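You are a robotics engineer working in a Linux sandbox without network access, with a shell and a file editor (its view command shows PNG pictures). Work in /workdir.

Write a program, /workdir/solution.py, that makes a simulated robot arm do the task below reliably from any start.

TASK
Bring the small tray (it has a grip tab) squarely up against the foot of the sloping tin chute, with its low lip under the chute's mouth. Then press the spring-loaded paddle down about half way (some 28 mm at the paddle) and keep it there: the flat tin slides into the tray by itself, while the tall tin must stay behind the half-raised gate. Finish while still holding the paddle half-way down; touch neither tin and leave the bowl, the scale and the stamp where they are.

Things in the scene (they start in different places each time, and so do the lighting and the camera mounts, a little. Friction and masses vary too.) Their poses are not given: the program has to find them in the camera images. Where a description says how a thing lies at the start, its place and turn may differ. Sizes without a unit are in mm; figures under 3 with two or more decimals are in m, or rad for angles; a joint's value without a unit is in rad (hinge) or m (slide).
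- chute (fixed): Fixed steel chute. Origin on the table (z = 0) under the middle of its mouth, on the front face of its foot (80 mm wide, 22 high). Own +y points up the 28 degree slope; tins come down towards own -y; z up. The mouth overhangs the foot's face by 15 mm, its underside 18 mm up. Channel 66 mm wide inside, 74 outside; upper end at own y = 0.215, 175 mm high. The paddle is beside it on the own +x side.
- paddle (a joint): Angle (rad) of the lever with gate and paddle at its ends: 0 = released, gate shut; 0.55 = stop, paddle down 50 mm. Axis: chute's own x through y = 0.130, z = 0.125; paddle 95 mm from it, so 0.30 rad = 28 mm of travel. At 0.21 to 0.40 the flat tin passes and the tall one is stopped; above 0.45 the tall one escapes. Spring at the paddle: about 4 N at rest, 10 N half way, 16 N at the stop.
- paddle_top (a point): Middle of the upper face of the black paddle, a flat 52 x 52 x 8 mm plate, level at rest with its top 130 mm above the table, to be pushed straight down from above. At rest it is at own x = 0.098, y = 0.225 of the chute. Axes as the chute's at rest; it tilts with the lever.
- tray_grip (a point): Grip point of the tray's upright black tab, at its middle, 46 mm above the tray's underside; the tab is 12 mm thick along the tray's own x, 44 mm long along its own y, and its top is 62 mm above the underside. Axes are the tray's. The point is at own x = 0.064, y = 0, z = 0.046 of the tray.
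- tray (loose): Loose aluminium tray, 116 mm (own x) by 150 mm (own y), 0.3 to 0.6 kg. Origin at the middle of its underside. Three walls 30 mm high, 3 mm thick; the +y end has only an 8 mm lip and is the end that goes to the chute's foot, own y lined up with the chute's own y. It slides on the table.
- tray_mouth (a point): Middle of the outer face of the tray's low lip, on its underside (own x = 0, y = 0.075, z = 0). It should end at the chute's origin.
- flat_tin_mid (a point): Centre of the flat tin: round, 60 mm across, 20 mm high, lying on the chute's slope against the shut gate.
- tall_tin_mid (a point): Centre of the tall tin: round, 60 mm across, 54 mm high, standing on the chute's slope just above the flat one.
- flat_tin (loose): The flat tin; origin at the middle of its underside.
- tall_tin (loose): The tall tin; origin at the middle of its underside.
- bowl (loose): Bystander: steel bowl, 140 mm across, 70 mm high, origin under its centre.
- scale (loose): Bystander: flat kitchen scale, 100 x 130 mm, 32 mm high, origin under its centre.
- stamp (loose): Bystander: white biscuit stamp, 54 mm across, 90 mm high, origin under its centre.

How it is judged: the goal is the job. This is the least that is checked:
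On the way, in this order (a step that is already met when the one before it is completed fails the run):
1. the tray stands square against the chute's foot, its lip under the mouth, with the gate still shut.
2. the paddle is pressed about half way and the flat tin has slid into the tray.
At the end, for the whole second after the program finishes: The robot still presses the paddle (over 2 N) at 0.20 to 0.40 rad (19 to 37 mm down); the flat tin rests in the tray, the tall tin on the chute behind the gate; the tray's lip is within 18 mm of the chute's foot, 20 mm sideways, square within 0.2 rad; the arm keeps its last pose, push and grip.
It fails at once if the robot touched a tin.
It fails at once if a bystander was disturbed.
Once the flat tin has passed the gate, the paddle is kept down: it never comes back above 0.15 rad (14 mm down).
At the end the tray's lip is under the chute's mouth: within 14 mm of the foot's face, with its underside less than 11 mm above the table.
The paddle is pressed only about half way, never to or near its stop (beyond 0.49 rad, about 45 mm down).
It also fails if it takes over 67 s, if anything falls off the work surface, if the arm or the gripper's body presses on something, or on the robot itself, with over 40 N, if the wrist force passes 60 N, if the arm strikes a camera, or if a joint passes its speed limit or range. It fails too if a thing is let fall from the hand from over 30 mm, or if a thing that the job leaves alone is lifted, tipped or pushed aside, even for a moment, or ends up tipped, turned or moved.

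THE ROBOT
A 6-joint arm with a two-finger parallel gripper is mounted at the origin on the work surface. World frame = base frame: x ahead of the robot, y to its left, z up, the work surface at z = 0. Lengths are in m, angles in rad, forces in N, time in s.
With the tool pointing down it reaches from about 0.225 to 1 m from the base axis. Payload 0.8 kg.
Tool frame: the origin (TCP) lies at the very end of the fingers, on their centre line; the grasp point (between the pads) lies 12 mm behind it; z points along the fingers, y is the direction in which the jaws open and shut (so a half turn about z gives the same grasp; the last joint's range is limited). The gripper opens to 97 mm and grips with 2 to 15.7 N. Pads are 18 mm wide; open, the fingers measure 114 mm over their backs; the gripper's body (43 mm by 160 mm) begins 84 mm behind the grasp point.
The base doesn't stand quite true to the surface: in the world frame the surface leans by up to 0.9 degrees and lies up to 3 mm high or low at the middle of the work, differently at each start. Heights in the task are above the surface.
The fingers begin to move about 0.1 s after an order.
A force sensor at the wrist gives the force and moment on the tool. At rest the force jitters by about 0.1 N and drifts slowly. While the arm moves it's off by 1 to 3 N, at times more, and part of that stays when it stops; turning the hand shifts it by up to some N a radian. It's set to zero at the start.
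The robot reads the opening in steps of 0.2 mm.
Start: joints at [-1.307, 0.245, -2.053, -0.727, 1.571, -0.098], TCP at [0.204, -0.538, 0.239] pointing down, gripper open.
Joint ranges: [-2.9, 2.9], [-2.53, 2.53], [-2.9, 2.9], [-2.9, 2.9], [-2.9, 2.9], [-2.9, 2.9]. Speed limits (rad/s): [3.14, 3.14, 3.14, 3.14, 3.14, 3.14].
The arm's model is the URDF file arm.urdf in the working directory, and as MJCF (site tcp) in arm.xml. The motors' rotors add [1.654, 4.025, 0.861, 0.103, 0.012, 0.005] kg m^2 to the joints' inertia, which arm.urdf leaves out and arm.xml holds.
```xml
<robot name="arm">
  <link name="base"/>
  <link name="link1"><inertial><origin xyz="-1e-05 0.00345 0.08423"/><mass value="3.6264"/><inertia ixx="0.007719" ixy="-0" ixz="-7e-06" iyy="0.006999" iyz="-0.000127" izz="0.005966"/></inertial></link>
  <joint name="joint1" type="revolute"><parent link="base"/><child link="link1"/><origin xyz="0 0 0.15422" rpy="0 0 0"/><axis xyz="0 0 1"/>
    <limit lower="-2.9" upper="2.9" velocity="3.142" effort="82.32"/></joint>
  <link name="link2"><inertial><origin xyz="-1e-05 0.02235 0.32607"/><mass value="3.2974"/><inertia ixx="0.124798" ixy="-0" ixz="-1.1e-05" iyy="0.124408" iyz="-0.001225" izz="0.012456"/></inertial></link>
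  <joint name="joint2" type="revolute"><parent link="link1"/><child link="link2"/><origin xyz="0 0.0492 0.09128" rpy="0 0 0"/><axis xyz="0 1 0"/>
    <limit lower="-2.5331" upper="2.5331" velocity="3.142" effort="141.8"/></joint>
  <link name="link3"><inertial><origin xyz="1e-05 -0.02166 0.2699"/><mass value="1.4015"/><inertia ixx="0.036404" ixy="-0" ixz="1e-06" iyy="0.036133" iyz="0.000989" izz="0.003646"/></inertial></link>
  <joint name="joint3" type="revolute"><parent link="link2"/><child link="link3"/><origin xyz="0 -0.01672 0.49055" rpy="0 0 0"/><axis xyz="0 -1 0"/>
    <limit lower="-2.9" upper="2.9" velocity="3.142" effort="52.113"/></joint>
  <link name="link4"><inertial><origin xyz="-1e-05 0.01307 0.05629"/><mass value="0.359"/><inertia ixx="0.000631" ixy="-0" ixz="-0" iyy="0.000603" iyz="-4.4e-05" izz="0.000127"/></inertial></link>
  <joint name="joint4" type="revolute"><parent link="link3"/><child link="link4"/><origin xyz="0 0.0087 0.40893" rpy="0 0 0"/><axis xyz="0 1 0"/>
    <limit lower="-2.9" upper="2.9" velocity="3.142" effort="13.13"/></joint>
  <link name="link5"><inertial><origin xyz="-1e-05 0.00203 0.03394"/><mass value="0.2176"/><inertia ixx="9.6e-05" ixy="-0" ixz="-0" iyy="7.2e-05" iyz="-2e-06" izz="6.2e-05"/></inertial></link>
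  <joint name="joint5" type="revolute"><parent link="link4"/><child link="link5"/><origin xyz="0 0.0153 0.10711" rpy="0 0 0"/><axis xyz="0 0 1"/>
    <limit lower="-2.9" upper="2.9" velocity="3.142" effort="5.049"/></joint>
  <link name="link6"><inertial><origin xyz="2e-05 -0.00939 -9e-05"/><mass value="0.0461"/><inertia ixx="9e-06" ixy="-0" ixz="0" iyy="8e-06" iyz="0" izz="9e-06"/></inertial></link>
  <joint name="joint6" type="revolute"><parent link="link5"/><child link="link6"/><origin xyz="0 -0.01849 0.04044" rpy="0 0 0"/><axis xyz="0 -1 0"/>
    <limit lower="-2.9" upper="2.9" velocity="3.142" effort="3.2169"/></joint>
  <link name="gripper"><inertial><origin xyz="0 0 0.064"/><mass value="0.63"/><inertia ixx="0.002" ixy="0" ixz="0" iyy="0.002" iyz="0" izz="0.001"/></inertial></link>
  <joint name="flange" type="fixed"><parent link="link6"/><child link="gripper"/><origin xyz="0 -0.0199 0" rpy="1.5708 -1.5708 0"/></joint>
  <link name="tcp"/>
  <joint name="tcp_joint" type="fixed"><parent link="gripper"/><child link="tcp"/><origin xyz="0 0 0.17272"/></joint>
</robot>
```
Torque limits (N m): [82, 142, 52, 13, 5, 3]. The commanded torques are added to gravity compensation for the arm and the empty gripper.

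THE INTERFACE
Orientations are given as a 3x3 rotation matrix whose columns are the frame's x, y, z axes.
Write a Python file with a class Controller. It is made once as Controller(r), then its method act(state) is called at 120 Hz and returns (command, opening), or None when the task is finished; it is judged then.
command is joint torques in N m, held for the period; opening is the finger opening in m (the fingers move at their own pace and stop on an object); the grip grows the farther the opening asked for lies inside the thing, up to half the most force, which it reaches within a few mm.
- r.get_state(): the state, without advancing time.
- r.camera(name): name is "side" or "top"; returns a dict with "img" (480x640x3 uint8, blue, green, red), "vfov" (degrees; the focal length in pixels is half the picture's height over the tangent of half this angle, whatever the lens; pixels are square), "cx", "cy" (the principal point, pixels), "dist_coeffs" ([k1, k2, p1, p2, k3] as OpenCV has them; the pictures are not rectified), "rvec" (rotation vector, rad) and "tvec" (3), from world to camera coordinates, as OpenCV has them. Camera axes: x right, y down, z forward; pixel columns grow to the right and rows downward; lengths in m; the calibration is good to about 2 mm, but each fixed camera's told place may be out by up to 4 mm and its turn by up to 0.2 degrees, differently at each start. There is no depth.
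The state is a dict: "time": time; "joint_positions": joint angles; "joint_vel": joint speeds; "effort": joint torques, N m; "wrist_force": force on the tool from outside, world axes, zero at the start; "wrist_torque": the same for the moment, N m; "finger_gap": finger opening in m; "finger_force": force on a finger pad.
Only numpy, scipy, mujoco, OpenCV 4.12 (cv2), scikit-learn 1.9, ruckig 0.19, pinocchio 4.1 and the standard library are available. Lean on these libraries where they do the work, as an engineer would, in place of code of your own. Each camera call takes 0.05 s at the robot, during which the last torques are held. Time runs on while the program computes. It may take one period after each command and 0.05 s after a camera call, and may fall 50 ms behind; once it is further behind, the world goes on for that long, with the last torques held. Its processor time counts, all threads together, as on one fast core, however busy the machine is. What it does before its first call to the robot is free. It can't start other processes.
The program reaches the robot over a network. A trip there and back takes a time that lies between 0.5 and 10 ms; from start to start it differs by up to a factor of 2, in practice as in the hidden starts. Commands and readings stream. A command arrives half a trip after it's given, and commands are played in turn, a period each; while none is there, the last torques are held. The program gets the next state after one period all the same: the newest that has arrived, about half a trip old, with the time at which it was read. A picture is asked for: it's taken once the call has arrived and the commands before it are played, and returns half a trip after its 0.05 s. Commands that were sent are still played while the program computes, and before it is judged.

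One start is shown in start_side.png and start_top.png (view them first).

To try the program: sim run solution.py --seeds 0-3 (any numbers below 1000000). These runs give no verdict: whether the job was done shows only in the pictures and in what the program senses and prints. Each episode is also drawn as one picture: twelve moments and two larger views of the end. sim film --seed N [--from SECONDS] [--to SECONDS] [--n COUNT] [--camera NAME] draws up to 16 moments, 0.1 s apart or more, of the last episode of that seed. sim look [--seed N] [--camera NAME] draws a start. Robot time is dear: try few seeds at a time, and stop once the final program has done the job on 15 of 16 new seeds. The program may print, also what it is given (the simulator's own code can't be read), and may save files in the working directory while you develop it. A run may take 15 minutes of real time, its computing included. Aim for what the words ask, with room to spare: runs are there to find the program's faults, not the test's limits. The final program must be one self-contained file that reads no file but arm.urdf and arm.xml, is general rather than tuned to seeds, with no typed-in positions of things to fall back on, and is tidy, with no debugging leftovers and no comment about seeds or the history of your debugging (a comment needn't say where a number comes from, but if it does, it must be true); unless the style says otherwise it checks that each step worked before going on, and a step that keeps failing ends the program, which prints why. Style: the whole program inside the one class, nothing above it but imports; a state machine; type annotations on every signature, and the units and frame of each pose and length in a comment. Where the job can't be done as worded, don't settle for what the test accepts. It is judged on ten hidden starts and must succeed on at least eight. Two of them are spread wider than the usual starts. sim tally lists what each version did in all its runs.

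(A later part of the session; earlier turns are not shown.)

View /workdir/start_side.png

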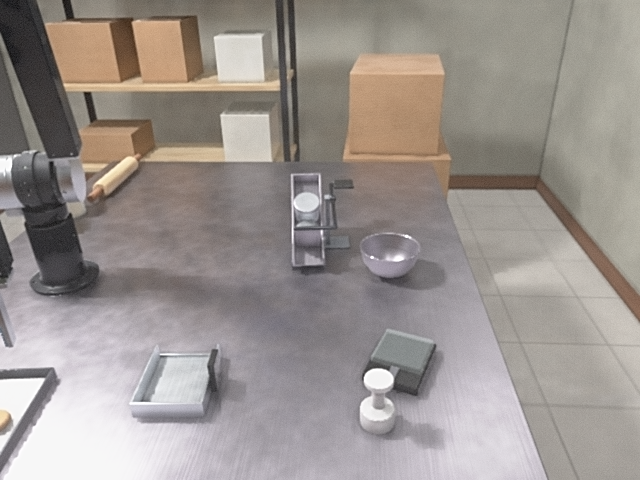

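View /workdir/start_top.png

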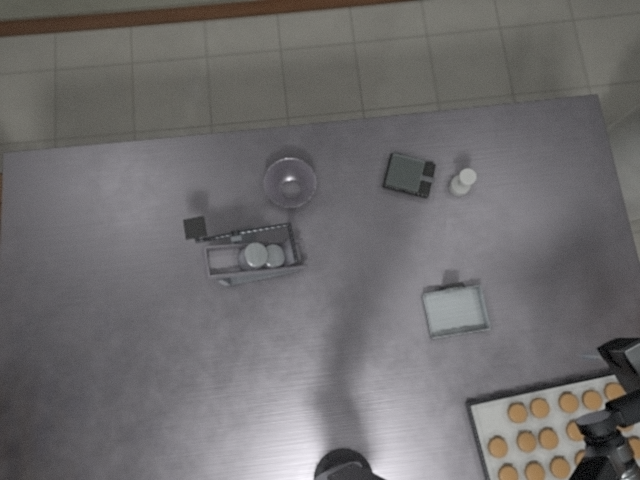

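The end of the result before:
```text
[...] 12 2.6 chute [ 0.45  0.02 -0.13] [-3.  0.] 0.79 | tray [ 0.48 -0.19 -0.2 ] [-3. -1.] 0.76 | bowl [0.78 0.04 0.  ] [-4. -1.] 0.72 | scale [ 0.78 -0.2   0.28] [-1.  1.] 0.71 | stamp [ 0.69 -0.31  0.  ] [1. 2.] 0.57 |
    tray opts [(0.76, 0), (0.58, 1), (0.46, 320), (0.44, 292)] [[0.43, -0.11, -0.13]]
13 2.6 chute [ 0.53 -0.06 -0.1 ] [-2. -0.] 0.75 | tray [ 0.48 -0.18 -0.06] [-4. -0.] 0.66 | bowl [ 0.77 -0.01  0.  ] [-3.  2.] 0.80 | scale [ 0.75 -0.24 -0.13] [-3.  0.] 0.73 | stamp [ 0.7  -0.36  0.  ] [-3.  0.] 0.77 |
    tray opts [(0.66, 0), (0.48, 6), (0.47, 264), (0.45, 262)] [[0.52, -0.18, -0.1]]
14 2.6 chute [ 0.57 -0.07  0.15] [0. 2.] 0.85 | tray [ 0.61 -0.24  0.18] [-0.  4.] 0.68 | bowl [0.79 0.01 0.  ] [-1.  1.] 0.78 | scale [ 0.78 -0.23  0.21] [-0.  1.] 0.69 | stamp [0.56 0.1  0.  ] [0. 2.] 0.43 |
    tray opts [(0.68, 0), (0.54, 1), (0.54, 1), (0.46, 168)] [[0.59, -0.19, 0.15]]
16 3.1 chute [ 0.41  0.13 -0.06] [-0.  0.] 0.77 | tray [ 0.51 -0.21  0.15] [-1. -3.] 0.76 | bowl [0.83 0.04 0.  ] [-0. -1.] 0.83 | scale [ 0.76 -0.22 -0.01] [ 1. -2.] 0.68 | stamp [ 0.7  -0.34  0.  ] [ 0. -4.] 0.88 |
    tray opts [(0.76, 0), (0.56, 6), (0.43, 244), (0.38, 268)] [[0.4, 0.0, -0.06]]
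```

```bash
cd /workdir; cat solution.py dev/wrap.py > dev/trial.py; sim run dev/trial.py --seeds 2
cat > dev/pl.py <<'E'
import pickle,sys,glob,os,numpy as np,cv2
f=sys.argv[1] if len(sys.argv)>1 else max(glob.glob('/workdir/data/run_*'),key=os.path.getmtime)
log,shots,fits=pickle.load(open(f,'rb'))
A=lambda k:np.array([l[k] for l in log]); t=A('time')
e=A('hand')-A('goal'); e[:,2]-=A('rise'); e[:,3]=(e[:,3]+np.pi)%(2*np.pi)-np.pi
P=[('xyz err mm',e[:,:3]*1e3),('q err mrad',(A('qg')-A('joint_positions'))*1e3),('force',A('wrist_force')),('torque',A('wrist_torque')),('tau 1-3',A('tau')[:,:3]),('tau 4-6',A('tau')[:,3:]),('gap mm, force, rise',np.c_[np.minimum(A('finger_gap')*1e3,20),A('finger_force'),A('rise')*1e3]),('goal',A('goal')[:,:3])]
C=[(0,0,255),(0,160,0),(255,0,0),(0,160,200),(200,0,200),(0,0,0)];W,H=1800,200;ims=[]
for n,y in P:
    im=np.full((H,W,3),255,'uint8');lo,hi=y.min(),y.max();Y=lambda v:(H-10-(v-lo)/(hi-lo)*(H-20))
    for s in range(int(t[-1])+1): x=int(s/t[-1]*W);cv2.line(im,(x,0),(x,H),(225,)*3);cv2.putText(im,str(s),(x,H-2),0,.35,0)
    cv2.line(im,(0,int(Y(0))),(W,int(Y(0))),(180,)*3)
    for j in range(y.shape[1]): cv2.polylines(im,[np.c_[t/t[-1]*W,Y(y[:,j])].astype('int32')],False,C[j])
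    cv2.putText(im,f'{n} [{lo:.2f},{hi:.2f}]',(5,15),0,.55,0);im[-1]=0;ims.append(im)
cv2.imwrite('/workdir/dev/m.png',np.vstack(ims))
E
python dev/pl.py
```

View /workdir/dev/m.png

```text
seed 2: ran (27.44 s, 1.53 s of it while the program computed)
  peaks (forces smoothed over 0.04 s; joint_speed as a share of its limit): {'wrist_N': 14.44, 'joint_speed': 0.32}
  printed:
    {'chute': (array([ 0.51 , -0.019, -0.16 ]), array([-1.2,  0.8]), 0.74), 'tray': (array([ 0.589, -0.252,  0.142]), array([-2.1,  1.9]), 0.78), 'bowl': (array([0.79 , 0.058, 0.   ]), array([-4.5, -0.3]), 0.89), 'scale': (array([ 0.759, -0.213, -0.17 ]), array([-1.8,  4.7]), 0.77), 'stamp': (array([ 0.712, -0.353,  0.   ]), array([-1. ,  1.8]), 0.78)}
    grip False 0.011908 7.813045084476471 [-0.33451011  0.08351442  0.08180974]
    [array([ 0.49040576, -0.14202844, -0.16016503])]
    quality 0.45223269848728354
    staged [ 0.00530139 -0.05360584  0.01357485]
    hit True [ 0.92913441 -7.34295854  1.49425131]
    quality 0.6707683175758747
    docked [ 0.00548977 -0.00303978  0.00765637]
    paddle True 0.13145217549721638 [ 0.64296985  0.18786275  0.13077009 -0.16016503]
    [-1.04956992 -4.03180448 12.63931403] [ 0.6438561   0.18704321  0.10548828 -0.16559245]
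    log 1.129_1.996
seed 2 drawn, picture: /workdir/pics/film_13_2.png
1 run
```

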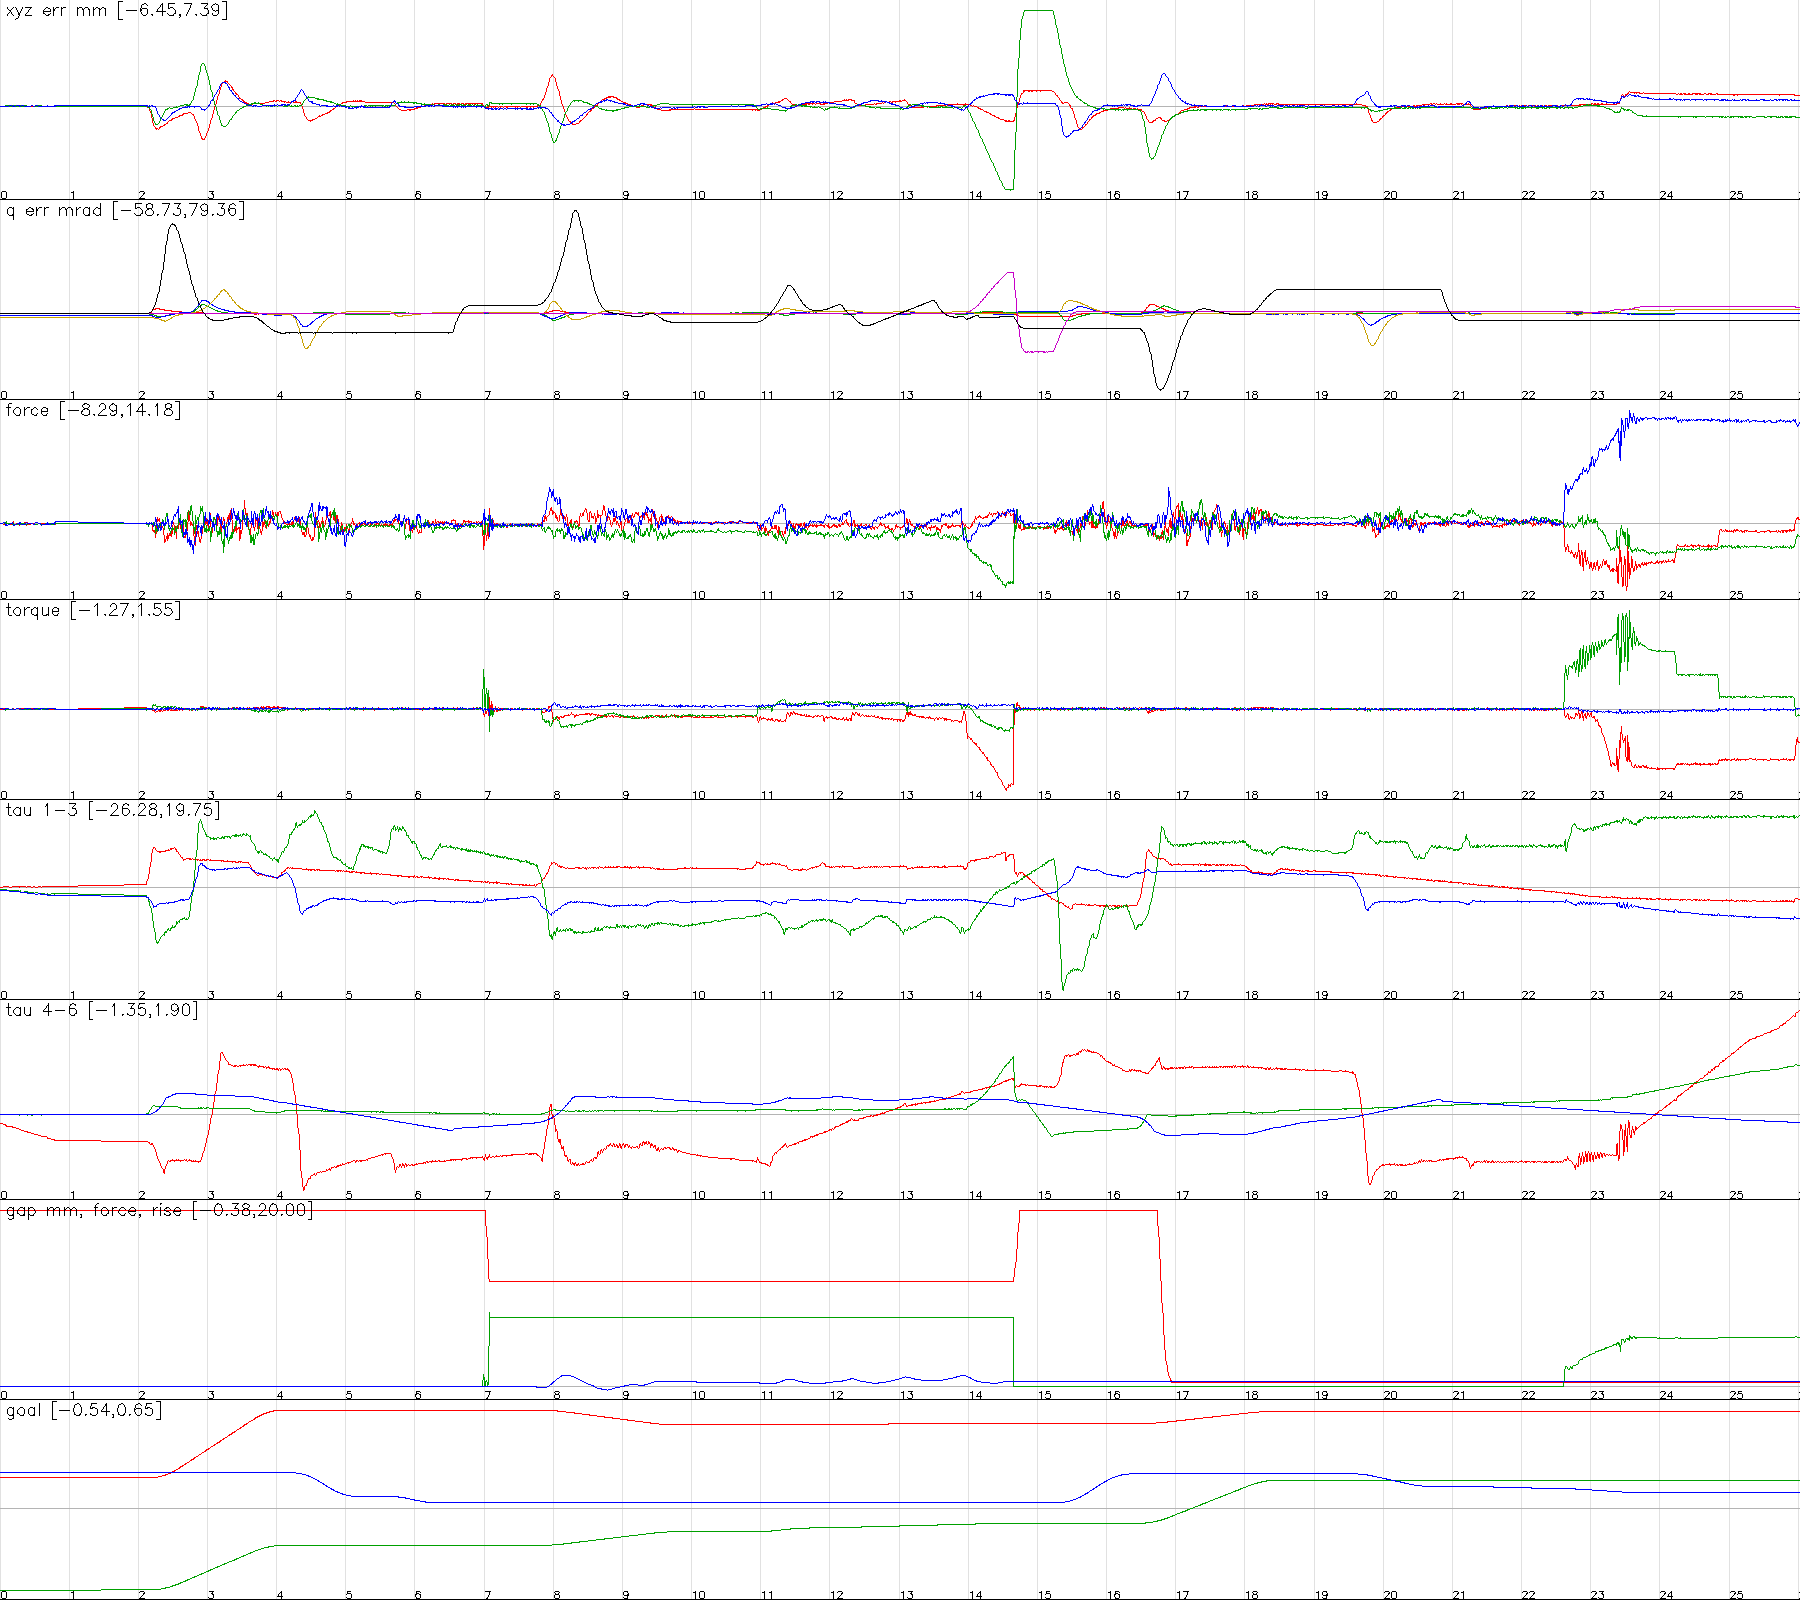

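View /workdir/pics/film_13_2.png

```bash
cd /workdir; python - <<'E'
import pickle,cv2,numpy as np
log,shots,fits=pickle.load(open('data/run_1.129_1.996.pkl','rb'))
print([(round(t,2),n) for t,n,_ in shots]); print(log[0]['joint_positions'],log[0]['qg'],log[3]['joint_positions'])
g=lambda i:cv2.resize(shots[i][2]['img'][150:400,200:500],None,fx=2.2,fy=2.2,interpolation=cv2.INTER_CUBIC)
cv2.imwrite('dev/m.png',np.vstack([np.hstack([g(8),g(14),g(22)]),np.hstack([g(9),g(15),g(23)])]))
E
```

View /workdir/dev/m.png

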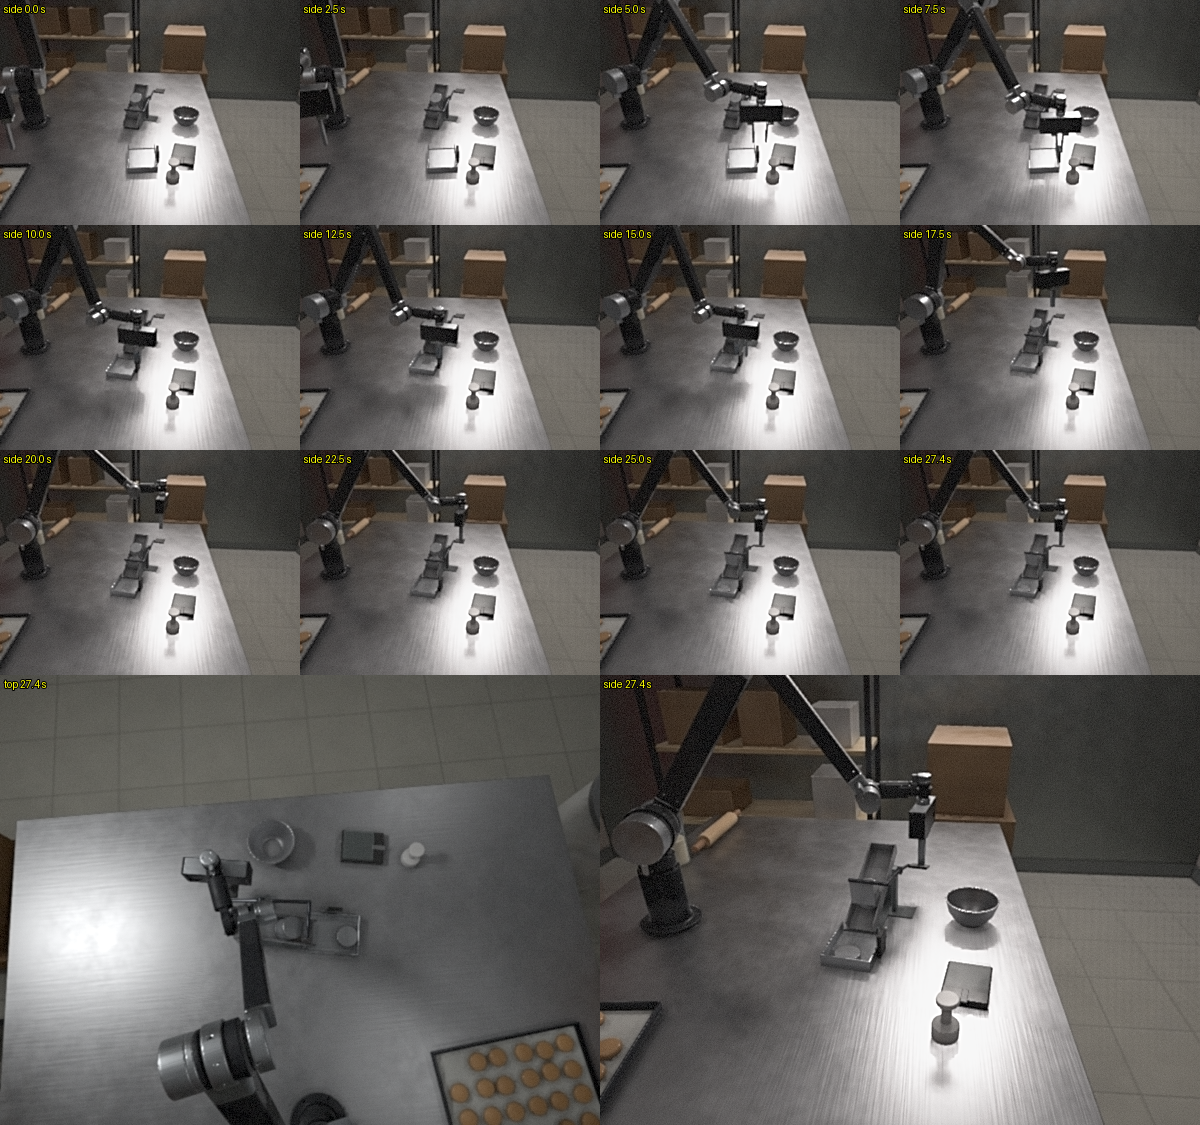

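```text
[(0.0, 'top'), (0.1, 'side'), (0.2, 'top'), (0.31, 'side'), (0.41, 'top'), (0.51, 'side'), (0.61, 'top'), (0.71, 'side'), (10.19, 'top'), (10.29, 'side'), (10.39, 'top'), (10.49, 'side'), (10.59, 'top'), (10.69, 'side'), (18.83, 'top'), (18.94, 'side'), (19.05, 'top'), (19.16, 'side'), (19.27, 'top'), (19.37, 'side'), (25.3, 'top'), (25.41, 'side'), (25.52, 'top'), (25.62, 'side')]
[-1.3073465   0.24580758 -2.05320512 -0.72617486  1.5707788  -0.09835929] [-1.30735162  0.24552575 -2.05458142 -0.7293112   1.57079266 -0.09836463] [-1.30739152  0.24575725 -2.05326024 -0.72617259  1.57080618 -0.09839531]
```

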